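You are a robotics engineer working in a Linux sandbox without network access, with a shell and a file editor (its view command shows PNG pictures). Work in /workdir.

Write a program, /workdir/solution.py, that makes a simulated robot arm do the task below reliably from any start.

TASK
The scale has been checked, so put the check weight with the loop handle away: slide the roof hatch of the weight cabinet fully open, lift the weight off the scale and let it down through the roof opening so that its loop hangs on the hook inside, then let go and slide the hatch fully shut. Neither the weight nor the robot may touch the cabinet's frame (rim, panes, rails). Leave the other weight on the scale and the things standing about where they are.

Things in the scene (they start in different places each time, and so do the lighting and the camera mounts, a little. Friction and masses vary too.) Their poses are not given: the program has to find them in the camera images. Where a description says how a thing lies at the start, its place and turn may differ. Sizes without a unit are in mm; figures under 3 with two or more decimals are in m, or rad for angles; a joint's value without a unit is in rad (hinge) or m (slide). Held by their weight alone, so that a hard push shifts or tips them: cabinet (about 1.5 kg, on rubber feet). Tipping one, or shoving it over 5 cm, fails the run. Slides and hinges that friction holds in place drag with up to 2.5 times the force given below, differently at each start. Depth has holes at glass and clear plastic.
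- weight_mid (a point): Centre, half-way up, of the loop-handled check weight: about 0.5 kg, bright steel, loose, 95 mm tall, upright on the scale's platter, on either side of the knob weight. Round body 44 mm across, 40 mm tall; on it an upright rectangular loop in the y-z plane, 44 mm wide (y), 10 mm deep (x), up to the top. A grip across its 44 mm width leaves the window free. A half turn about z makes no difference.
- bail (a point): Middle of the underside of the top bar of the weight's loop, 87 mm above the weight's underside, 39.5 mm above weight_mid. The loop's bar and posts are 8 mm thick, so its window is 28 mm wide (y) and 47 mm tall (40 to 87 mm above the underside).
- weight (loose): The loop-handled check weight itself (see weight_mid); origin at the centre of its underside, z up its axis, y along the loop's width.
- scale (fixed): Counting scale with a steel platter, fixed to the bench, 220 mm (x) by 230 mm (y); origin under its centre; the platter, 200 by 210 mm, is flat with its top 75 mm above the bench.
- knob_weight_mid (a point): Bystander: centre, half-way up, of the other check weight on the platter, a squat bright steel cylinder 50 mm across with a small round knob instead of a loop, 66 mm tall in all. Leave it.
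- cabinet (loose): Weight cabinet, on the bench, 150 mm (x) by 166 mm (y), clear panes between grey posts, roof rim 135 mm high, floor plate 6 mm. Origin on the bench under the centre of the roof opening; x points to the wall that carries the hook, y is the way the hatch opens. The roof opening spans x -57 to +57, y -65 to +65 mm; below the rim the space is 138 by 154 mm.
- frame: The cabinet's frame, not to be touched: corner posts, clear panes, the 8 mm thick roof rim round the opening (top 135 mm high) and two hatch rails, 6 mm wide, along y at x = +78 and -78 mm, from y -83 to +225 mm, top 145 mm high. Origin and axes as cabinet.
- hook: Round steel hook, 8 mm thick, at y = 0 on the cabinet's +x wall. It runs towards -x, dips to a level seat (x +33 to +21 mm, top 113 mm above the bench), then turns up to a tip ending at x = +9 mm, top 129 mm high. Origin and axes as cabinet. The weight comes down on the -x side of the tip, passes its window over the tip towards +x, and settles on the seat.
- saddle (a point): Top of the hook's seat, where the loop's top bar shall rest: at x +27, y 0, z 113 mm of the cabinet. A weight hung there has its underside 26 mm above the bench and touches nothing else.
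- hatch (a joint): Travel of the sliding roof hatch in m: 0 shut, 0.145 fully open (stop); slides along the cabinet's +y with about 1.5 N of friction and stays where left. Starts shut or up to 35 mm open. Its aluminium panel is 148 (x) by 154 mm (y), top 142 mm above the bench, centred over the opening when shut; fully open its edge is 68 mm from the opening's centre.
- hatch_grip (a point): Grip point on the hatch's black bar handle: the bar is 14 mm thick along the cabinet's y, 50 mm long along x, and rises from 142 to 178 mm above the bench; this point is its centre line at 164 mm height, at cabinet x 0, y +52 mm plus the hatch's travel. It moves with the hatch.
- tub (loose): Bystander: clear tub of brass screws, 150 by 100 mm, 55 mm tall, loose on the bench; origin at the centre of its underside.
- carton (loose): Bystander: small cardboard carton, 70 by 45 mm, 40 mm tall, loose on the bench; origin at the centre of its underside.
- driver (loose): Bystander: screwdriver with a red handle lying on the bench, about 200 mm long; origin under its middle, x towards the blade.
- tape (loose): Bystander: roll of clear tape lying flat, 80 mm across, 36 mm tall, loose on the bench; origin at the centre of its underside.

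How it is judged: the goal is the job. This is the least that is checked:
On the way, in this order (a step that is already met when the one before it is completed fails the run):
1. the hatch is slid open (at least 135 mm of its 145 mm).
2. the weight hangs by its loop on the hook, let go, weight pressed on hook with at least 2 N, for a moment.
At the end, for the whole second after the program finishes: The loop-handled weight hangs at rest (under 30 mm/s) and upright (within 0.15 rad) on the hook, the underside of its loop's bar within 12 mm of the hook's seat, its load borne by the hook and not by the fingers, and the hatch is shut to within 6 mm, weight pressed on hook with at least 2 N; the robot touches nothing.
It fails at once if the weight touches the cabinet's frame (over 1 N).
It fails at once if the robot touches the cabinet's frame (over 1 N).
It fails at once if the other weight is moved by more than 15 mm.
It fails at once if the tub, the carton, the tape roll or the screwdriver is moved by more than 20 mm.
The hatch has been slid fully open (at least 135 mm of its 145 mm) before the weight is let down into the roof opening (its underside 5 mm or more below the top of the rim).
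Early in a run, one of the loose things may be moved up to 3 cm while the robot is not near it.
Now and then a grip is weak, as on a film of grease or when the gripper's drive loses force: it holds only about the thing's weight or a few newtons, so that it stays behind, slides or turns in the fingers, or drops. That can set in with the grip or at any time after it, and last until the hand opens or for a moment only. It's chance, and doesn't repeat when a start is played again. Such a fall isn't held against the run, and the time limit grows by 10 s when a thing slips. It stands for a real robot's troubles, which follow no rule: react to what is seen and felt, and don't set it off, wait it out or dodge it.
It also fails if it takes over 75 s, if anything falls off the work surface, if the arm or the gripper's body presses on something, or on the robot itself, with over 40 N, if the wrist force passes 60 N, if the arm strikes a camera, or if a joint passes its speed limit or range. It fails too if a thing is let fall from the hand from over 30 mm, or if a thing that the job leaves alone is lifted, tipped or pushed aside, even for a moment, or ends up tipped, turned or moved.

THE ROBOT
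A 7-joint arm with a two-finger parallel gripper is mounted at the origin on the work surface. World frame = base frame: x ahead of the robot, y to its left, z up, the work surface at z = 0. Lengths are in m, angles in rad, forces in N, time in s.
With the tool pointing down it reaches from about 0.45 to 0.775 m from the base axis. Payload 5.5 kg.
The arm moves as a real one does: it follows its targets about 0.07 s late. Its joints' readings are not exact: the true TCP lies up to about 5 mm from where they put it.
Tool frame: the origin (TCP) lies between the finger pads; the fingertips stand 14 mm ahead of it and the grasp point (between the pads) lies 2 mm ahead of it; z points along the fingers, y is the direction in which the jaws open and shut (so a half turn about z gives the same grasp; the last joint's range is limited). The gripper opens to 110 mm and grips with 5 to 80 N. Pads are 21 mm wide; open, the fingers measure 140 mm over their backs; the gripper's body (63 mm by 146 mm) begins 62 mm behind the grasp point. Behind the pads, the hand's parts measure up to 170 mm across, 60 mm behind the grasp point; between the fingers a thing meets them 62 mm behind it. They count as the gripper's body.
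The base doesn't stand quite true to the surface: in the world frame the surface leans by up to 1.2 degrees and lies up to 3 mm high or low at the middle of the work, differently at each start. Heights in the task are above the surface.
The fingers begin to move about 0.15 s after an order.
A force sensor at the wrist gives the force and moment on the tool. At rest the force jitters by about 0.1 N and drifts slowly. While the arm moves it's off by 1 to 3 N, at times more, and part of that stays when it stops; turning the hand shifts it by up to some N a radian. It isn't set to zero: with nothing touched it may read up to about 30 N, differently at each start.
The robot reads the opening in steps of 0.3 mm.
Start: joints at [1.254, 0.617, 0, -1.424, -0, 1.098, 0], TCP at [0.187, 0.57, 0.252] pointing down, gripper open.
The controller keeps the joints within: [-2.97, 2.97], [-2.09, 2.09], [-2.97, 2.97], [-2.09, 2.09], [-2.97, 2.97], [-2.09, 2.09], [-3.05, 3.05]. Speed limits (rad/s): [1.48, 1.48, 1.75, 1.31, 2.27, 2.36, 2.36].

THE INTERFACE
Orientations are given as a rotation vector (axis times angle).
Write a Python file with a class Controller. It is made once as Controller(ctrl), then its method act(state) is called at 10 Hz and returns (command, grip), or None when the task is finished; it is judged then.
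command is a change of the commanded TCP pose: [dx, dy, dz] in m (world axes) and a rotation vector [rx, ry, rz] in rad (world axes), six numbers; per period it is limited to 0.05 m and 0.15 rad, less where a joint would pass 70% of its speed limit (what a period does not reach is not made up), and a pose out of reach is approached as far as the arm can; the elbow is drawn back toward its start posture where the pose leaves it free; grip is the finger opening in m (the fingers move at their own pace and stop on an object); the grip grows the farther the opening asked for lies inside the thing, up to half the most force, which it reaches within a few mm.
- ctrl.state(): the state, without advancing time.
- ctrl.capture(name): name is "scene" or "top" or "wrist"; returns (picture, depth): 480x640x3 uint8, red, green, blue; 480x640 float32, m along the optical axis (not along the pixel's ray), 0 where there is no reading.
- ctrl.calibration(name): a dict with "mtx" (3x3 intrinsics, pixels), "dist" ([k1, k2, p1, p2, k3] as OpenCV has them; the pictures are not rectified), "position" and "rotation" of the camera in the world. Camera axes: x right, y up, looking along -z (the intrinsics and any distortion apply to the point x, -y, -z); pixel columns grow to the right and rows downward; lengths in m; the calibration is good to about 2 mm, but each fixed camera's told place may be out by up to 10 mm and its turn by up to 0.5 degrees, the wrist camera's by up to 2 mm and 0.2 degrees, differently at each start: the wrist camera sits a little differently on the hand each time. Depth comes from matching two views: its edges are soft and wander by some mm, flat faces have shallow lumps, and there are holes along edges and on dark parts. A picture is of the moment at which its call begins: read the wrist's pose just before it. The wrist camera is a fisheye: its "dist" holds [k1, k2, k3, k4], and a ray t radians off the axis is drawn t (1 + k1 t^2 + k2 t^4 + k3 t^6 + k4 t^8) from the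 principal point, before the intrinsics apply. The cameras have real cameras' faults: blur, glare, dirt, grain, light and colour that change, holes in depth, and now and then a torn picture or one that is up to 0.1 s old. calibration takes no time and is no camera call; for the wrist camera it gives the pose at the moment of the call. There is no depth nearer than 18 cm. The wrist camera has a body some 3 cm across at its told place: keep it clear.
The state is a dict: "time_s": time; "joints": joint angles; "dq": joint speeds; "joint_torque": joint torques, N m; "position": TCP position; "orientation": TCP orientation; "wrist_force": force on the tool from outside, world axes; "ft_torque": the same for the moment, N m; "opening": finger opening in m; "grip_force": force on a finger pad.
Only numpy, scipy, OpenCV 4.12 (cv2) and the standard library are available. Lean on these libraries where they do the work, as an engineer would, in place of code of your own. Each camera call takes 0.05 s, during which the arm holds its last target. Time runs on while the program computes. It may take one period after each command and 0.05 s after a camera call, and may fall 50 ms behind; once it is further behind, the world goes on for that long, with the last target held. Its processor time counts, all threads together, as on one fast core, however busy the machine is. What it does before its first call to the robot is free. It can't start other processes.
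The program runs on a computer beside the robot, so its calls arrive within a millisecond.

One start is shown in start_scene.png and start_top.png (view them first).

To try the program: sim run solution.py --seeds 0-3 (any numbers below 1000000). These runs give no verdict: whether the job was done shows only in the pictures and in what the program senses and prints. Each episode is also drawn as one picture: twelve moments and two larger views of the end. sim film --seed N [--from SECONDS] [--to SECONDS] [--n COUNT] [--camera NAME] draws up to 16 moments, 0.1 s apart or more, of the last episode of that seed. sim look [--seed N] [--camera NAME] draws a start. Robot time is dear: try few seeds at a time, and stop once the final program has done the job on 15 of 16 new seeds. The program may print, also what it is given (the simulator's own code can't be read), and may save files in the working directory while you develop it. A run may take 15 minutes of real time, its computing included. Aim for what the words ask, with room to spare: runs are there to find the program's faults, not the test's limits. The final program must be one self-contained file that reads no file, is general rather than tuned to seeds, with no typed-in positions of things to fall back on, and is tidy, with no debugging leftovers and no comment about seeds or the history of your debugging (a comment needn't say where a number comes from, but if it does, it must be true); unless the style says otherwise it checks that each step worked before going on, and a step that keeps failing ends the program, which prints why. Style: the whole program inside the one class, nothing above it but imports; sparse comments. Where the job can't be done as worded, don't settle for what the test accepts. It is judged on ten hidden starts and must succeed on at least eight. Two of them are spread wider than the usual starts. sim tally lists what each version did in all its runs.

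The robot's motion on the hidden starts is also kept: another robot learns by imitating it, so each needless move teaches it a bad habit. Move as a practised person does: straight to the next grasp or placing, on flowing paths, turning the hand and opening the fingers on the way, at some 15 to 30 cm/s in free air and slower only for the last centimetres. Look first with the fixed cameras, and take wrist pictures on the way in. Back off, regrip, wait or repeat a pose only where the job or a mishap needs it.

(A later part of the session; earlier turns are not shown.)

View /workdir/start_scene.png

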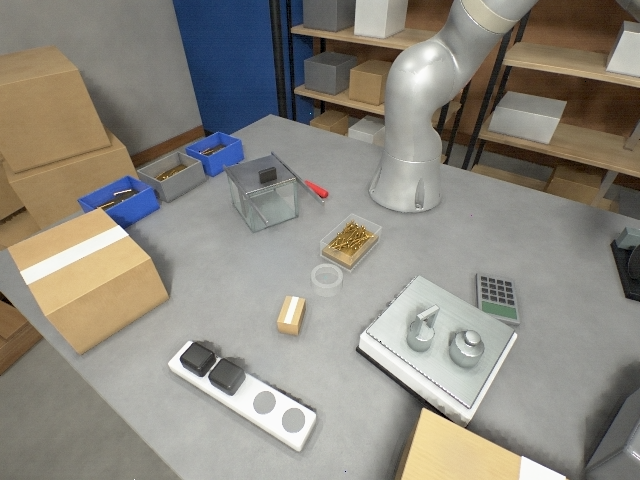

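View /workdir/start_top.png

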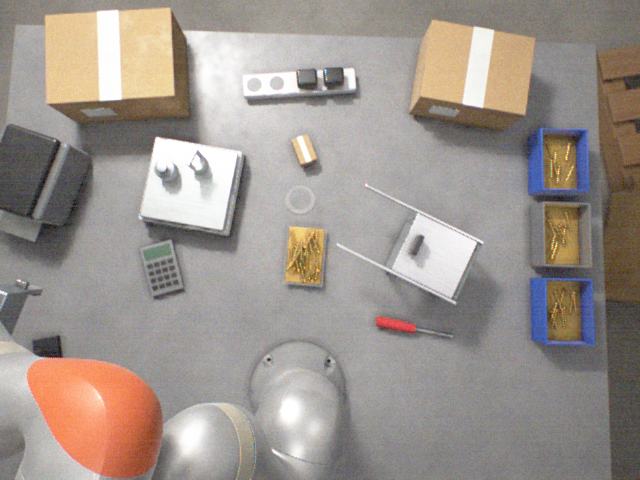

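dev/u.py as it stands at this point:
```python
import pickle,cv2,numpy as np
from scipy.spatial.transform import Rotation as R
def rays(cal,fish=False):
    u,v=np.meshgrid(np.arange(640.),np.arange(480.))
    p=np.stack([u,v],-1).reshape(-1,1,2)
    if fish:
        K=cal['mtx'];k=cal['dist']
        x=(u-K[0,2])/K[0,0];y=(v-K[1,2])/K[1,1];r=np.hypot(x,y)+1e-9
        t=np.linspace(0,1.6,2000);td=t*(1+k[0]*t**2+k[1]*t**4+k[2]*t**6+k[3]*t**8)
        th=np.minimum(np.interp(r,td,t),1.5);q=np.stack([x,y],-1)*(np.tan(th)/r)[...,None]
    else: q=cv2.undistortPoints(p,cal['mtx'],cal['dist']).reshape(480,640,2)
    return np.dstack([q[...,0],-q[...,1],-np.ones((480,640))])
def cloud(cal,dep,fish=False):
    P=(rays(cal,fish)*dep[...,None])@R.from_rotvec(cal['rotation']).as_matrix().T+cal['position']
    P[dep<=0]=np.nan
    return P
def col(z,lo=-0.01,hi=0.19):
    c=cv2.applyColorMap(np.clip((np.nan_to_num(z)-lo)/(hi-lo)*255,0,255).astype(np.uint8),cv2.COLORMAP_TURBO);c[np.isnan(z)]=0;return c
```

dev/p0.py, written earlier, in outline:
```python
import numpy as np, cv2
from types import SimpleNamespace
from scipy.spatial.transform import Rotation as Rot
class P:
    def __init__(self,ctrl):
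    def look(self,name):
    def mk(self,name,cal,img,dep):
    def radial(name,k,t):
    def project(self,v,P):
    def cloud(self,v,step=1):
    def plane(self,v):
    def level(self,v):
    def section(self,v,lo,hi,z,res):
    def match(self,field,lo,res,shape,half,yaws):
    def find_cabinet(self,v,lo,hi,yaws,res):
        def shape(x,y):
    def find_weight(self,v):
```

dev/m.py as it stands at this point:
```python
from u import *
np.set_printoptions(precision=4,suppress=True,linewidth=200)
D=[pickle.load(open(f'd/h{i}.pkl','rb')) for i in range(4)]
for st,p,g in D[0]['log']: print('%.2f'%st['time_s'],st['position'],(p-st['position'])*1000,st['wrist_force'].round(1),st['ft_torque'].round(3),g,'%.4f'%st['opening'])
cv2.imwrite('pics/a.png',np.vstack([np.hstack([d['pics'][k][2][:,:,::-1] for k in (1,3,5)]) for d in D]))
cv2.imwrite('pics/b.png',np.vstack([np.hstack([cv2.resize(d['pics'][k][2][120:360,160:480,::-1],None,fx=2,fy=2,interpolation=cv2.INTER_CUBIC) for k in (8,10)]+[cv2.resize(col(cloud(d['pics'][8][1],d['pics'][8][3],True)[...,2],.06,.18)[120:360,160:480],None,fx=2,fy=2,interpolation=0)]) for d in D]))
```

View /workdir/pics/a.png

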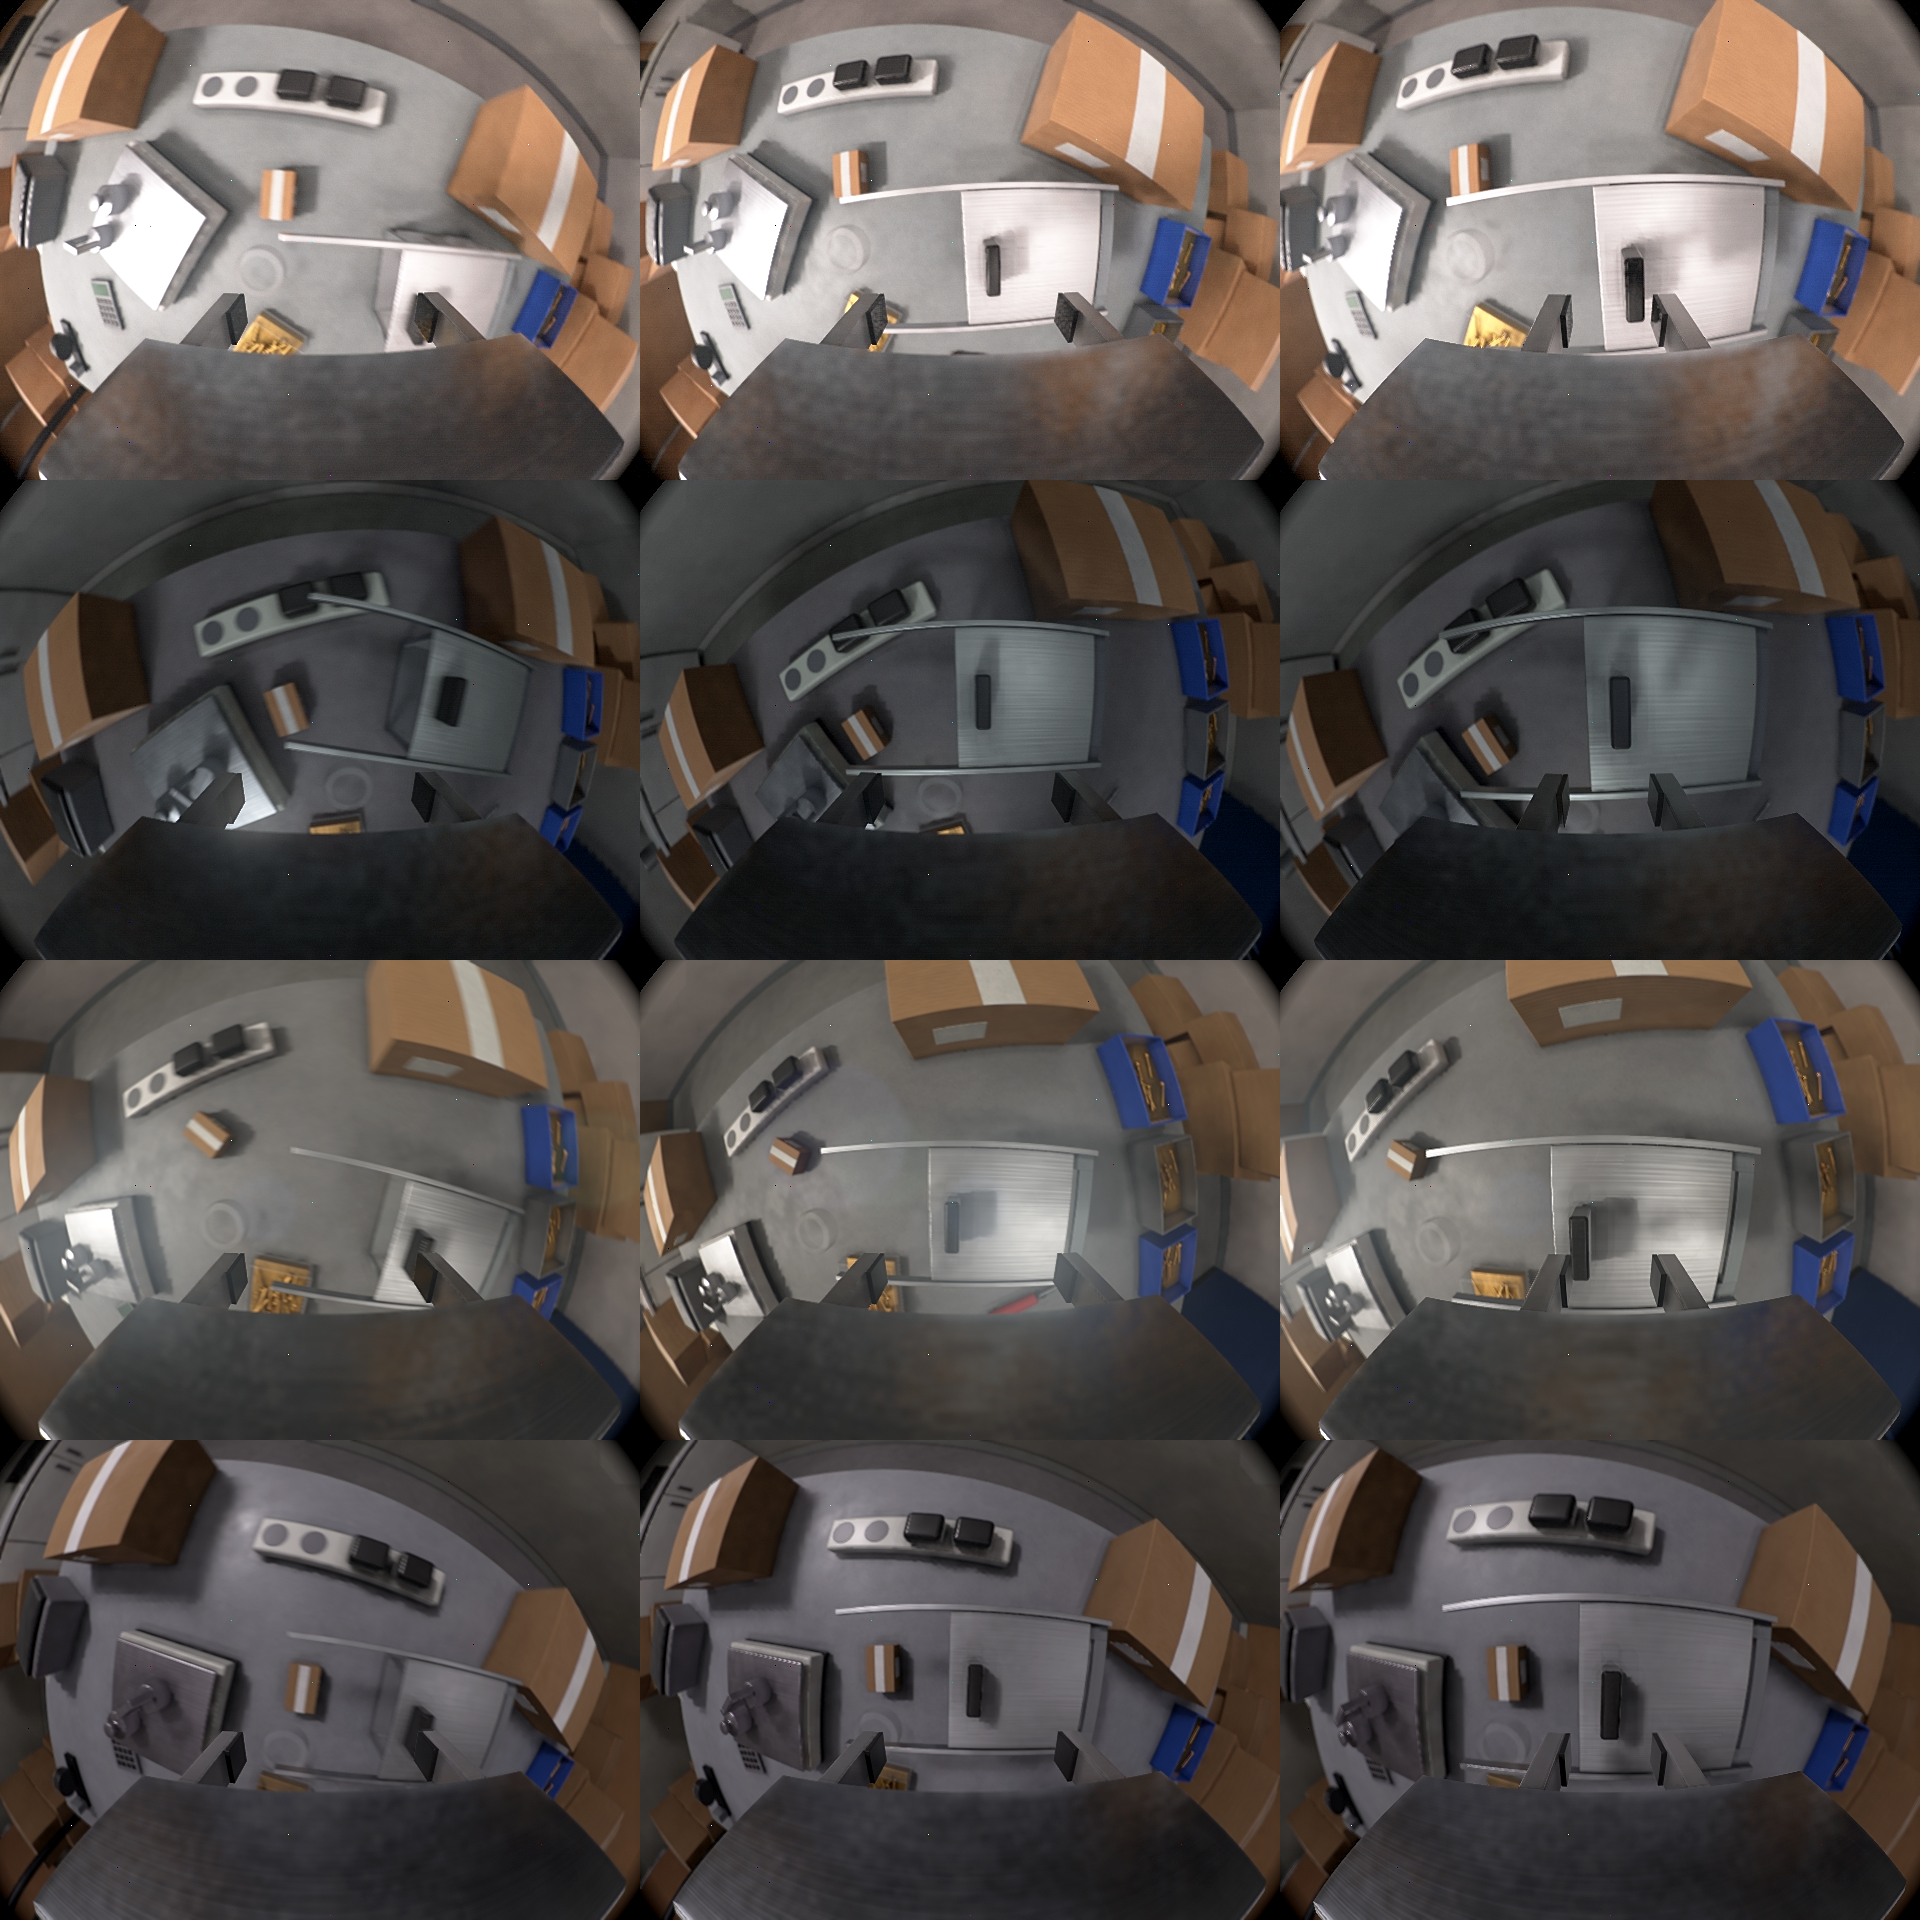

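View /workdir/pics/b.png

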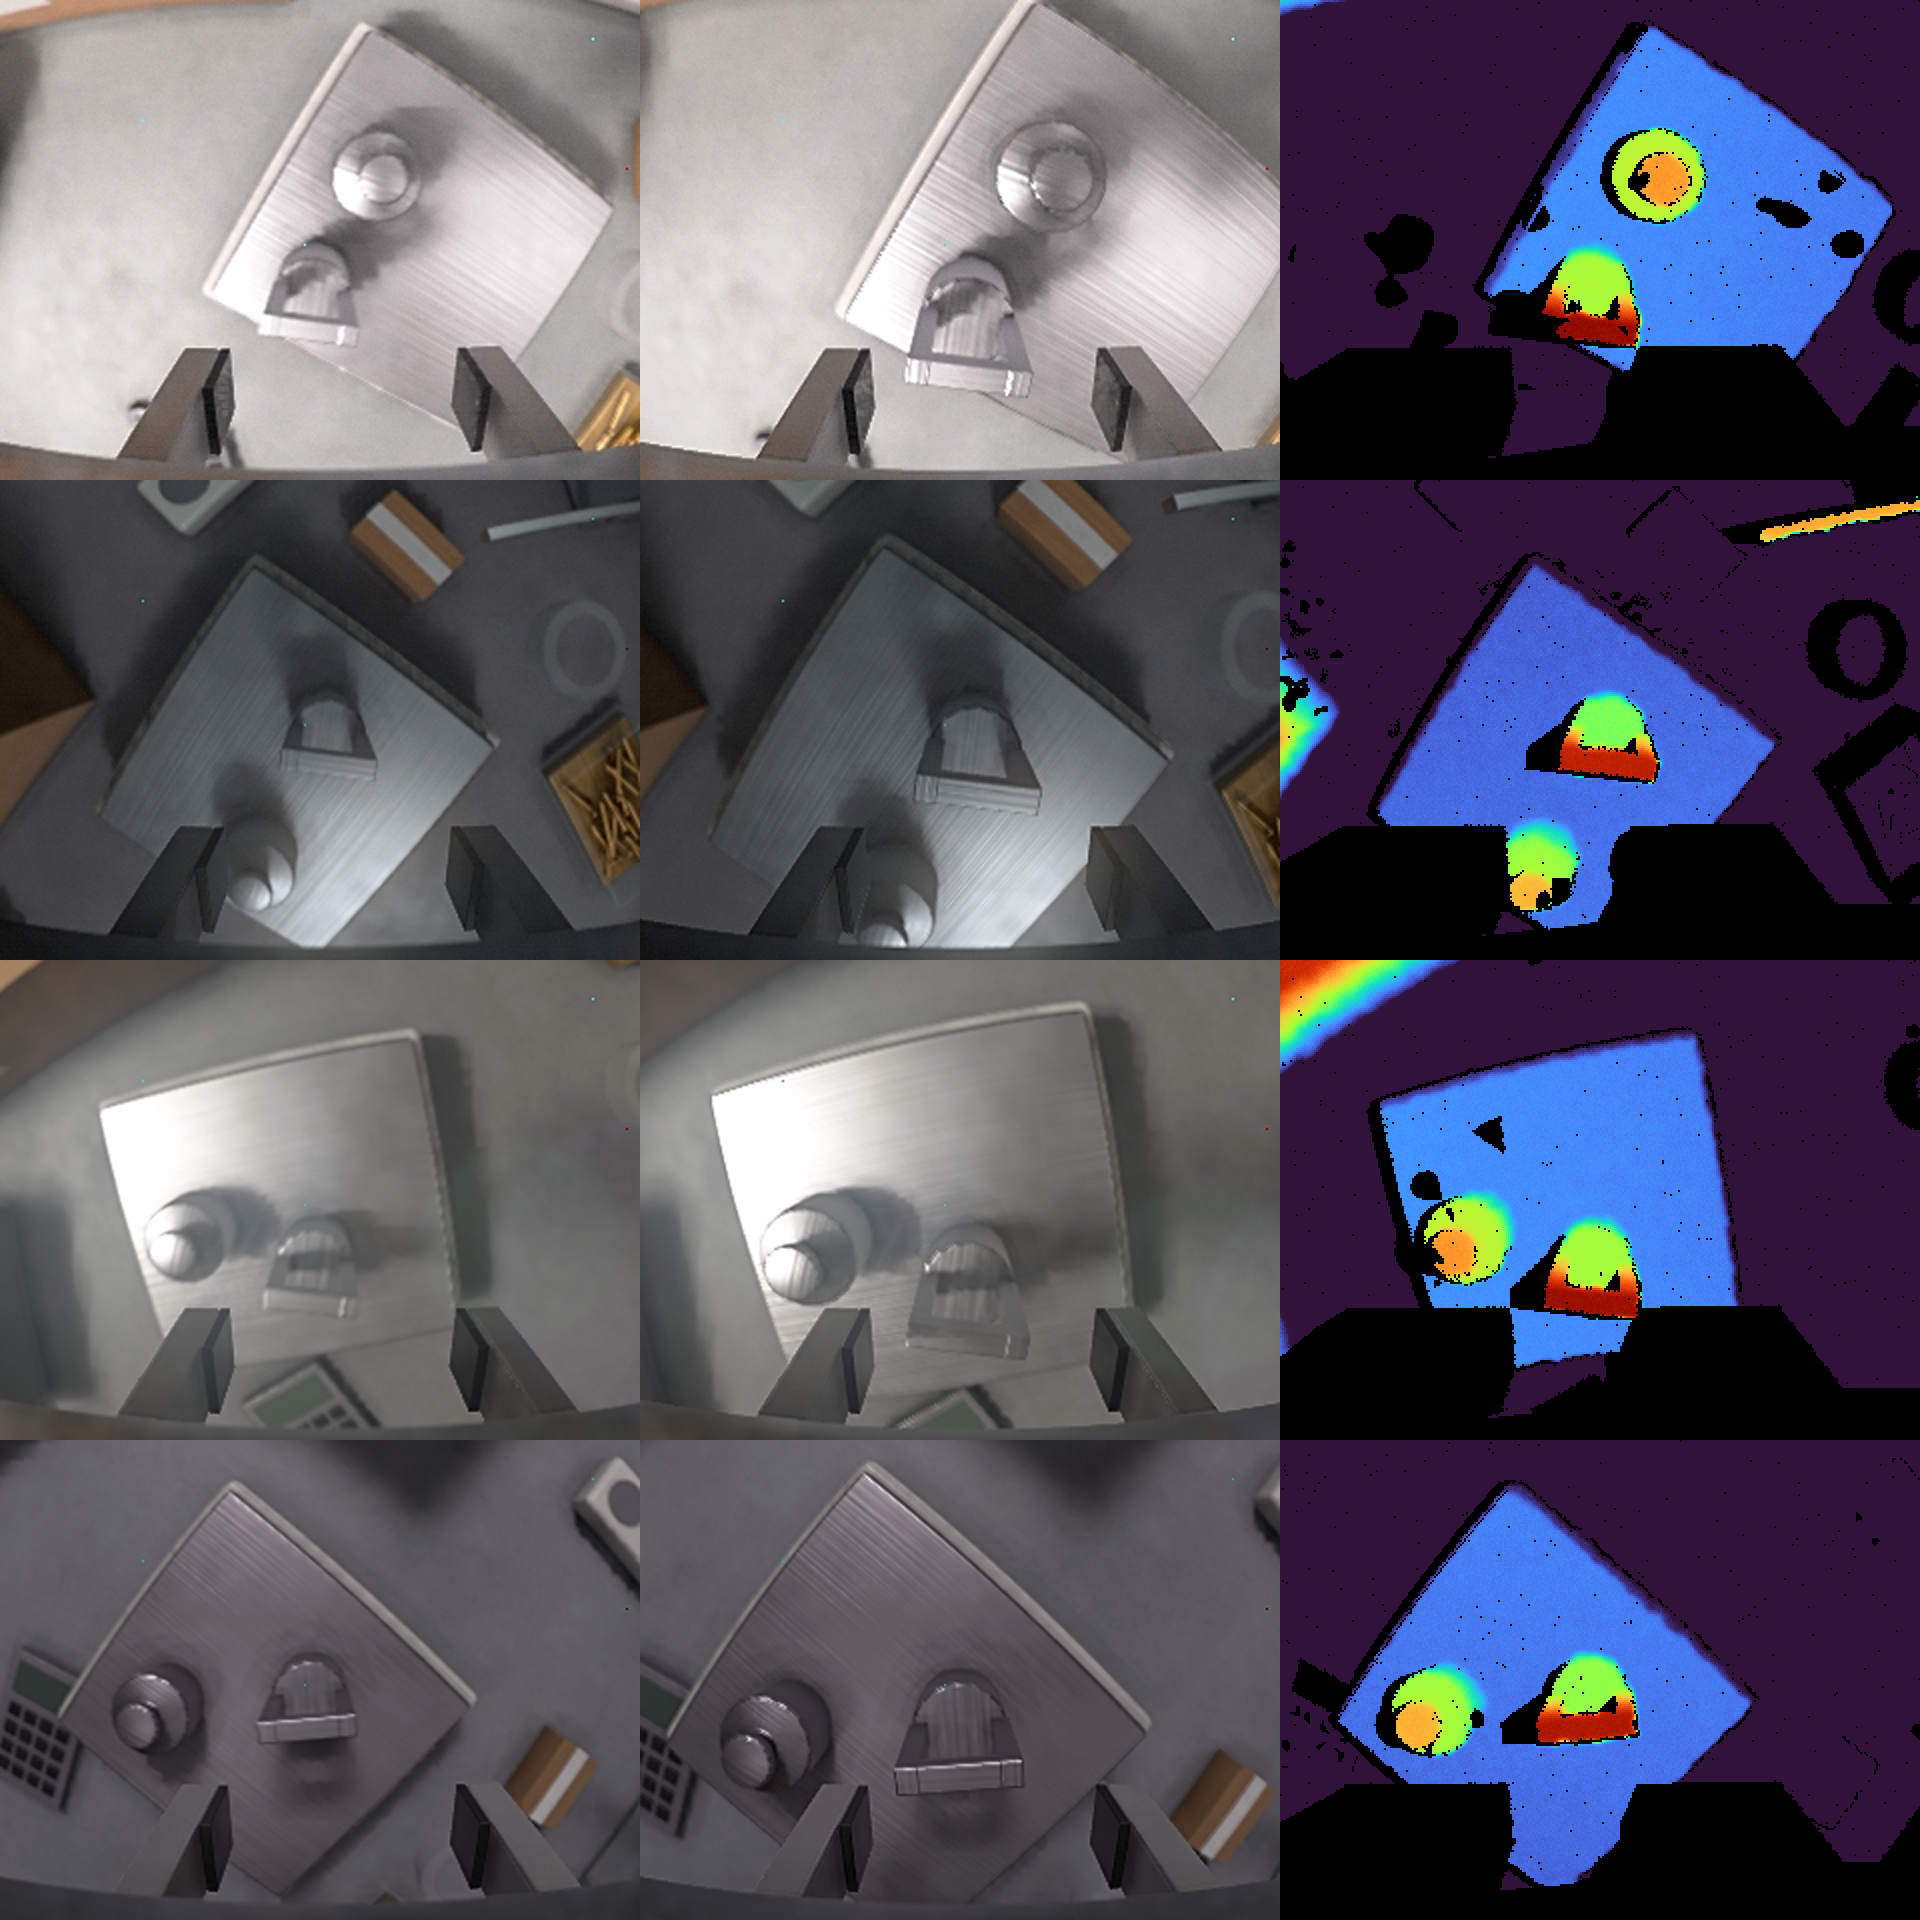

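```bash
cd /workdir; cat > dev/m.py <<'E'
from u import *
from p0 import *
np.set_printoptions(precision=4,suppress=True,linewidth=200)
ims=[]
for i in range(4):
    d=pickle.load(open(f'd/h{i}.pkl','rb')); p=P(None)
    for k,(st,cal,img,dep) in enumerate(d['pics']):
        v=p.mk('wrist',cal,img,dep); c=p.plane(v); q=p.cloud(v,2); h=q[:,2]-q[:,:2]@c[:2]-c[2]
        m=(np.linalg.norm(q[:,:2]-d['cab'][:2],axis=1)<.05)&(h>.13)&(h<.15)
        m2=(np.linalg.norm(q[:,:2]-d['w'][:2],axis=1)<.08)&(h>.065)&(h<.085)
        m3=(np.linalg.norm(q[:,:2]-d['w'][:2],axis=1)<.04)&(h>.162)&(h<.185)
        print(i,k,c,'z@.55 %.4f'%(c[0]*.55+c[2]),np.array([np.median(h[x]) if x.any() else 0 for x in (m,m2,m3)]))
    ims.append(cv2.resize(d['pics'][5][2][110:360,150:530,::-1],None,fx=2.5,fy=2.5,interpolation=cv2.INTER_CUBIC))
cv2.imwrite('pics/a.png',np.vstack([np.hstack(ims[:2]),np.hstack(ims[2:])]))
E
python3 dev/m.py
```

View /workdir/pics/a.png

```text
0 0 [0.0004 0.0185 0.0031] z@.55 0.0033 [0.1428 0.0753 0.1696]
0 1 [0.0019 0.018  0.0029] z@.55 0.0039 [0.1427 0.0754 0.1687]
0 2 [0.0025 0.018  0.003 ] z@.55 0.0044 [0.1429 0.0752 0.1684]
0 3 [0.0028 0.0176 0.0031] z@.55 0.0047 [0.1429 0.0753 0.168 ]
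0 4 [0.0028 0.0175 0.0031] z@.55 0.0046 [0.1429 0.0754 0.1686]
0 5 [0.0027 0.0174 0.0032] z@.55 0.0047 [0.1428 0.0756 0.    ]
0 6 [-0.0008  0.0188  0.0027] z@.55 0.0022 [0.1432 0.0752 0.1696]
0 7 [-0.0013  0.0189  0.0024] z@.55 0.0016 [0.1427 0.0752 0.1697]
0 8 [-0.002   0.0188  0.0024] z@.55 0.0013 [0.1429 0.0752 0.1701]
0 9 [-0.002   0.0186  0.0023] z@.55 0.0012 [0.1427 0.0753 0.1702]
0 10 [-0.002   0.0185  0.0024] z@.55 0.0013 [0.1426 0.0752 0.    ]
1 0 [-0.0155  0.0046  0.0092] z@.55 0.0007 [0.1416 0.0746 0.1687]
1 1 [-0.0149  0.0045  0.0094] z@.55 0.0012 [0.1416 0.0745 0.    ]
1 2 [-0.0142  0.0043  0.0093] z@.55 0.0015 [0.1417 0.0744 0.    ]
1 3 [-0.0137  0.0043  0.0093] z@.55 0.0017 [0.1417 0.0744 0.    ]
1 4 [-0.014   0.0042  0.0093] z@.55 0.0016 [0.1417 0.0747 0.    ]
1 5 [-0.0139  0.0042  0.0091] z@.55 0.0014 [0.1417 0.0745 0.    ]
1 6 [-0.0157  0.0046  0.0092] z@.55 0.0005 [0.1417 0.0746 0.1685]
1 7 [-0.0165  0.0049  0.0094] z@.55 0.0003 [0.1416 0.0747 0.1686]
1 8 [-0.0169  0.0052  0.0094] z@.55 0.0001 [0.1419 0.0746 0.1688]
1 9 [-0.0168  0.0049  0.0093] z@.55 0.0001 [0.1415 0.0745 0.1688]
1 10 [-0.0165  0.0045  0.0088] z@.55 -0.0002 [0.     0.0747 0.    ]
2 0 [ 0.0066  0.0166 -0.0017] z@.55 0.0019 [0.1421 0.0749 0.1672]
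2 1 [ 0.0071  0.0159 -0.0018] z@.55 0.0022 [0.1419 0.0749 0.1676]
2 2 [ 0.0074  0.0153 -0.0018] z@.55 0.0023 [0.1421 0.0749 0.1659]
2 3 [ 0.0074  0.0149 -0.0017] z@.55 0.0023 [0.142  0.0749 0.    ]
2 4 [ 0.0077  0.0148 -0.002 ] z@.55 0.0022 [0.1421 0.075  0.    ]
2 5 [ 0.0078  0.0147 -0.0022] z@.55 0.0021 [0.1421 0.075  0.    ]
2 6 [ 0.0031  0.0172 -0.0004] z@.55 0.0013 [0.142  0.0746 0.    ]
2 7 [ 0.0026  0.0168 -0.0005] z@.55 0.0010 [0.1415 0.075  0.1689]
2 8 [ 0.0018  0.017  -0.0003] z@.55 0.0007 [0.1419 0.0749 0.1692]
2 9 [ 0.0015  0.0173 -0.0001] z@.55 0.0007 [0.1418 0.0748 0.1692]
2 10 [ 0.0017  0.0168 -0.0003] z@.55 0.0006 [0.     0.0748 0.    ]
3 0 [ 0.0205  0.0123 -0.0098] z@.55 0.0014 [0.1426 0.075  0.1695]
3 1 [ 0.021   0.012  -0.0096] z@.55 0.0019 [0.1424 0.075  0.1695]
3 2 [ 0.0218  0.0117 -0.0097] z@.55 0.0023 [0.1424 0.075  0.1691]
3 3 [ 0.022   0.0117 -0.0096] z@.55 0.0025 [0.1423 0.0749 0.1688]
3 4 [ 0.0219  0.0116 -0.0096] z@.55 0.0025 [0.1424 0.0749 0.1694]
3 5 [ 0.0224  0.0114 -0.0098] z@.55 0.0025 [0.1423 0.075  0.1646]
3 6 [ 0.0188  0.0118 -0.0092] z@.55 0.0011 [0.1426 0.0749 0.1693]
3 7 [ 0.018   0.0112 -0.0089] z@.55 0.0010 [0.1425 0.0749 0.1694]
3 8 [ 0.0178  0.0113 -0.009 ] z@.55 0.0008 [0.1425 0.0749 0.1693]
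3 9 [ 0.0177  0.0112 -0.009 ] z@.55 0.0007 [0.1425 0.0749 0.1695]
3 10 [ 0.0178  0.011  -0.0091] z@.55 0.0007 [0.     0.0749 0.    ]
```

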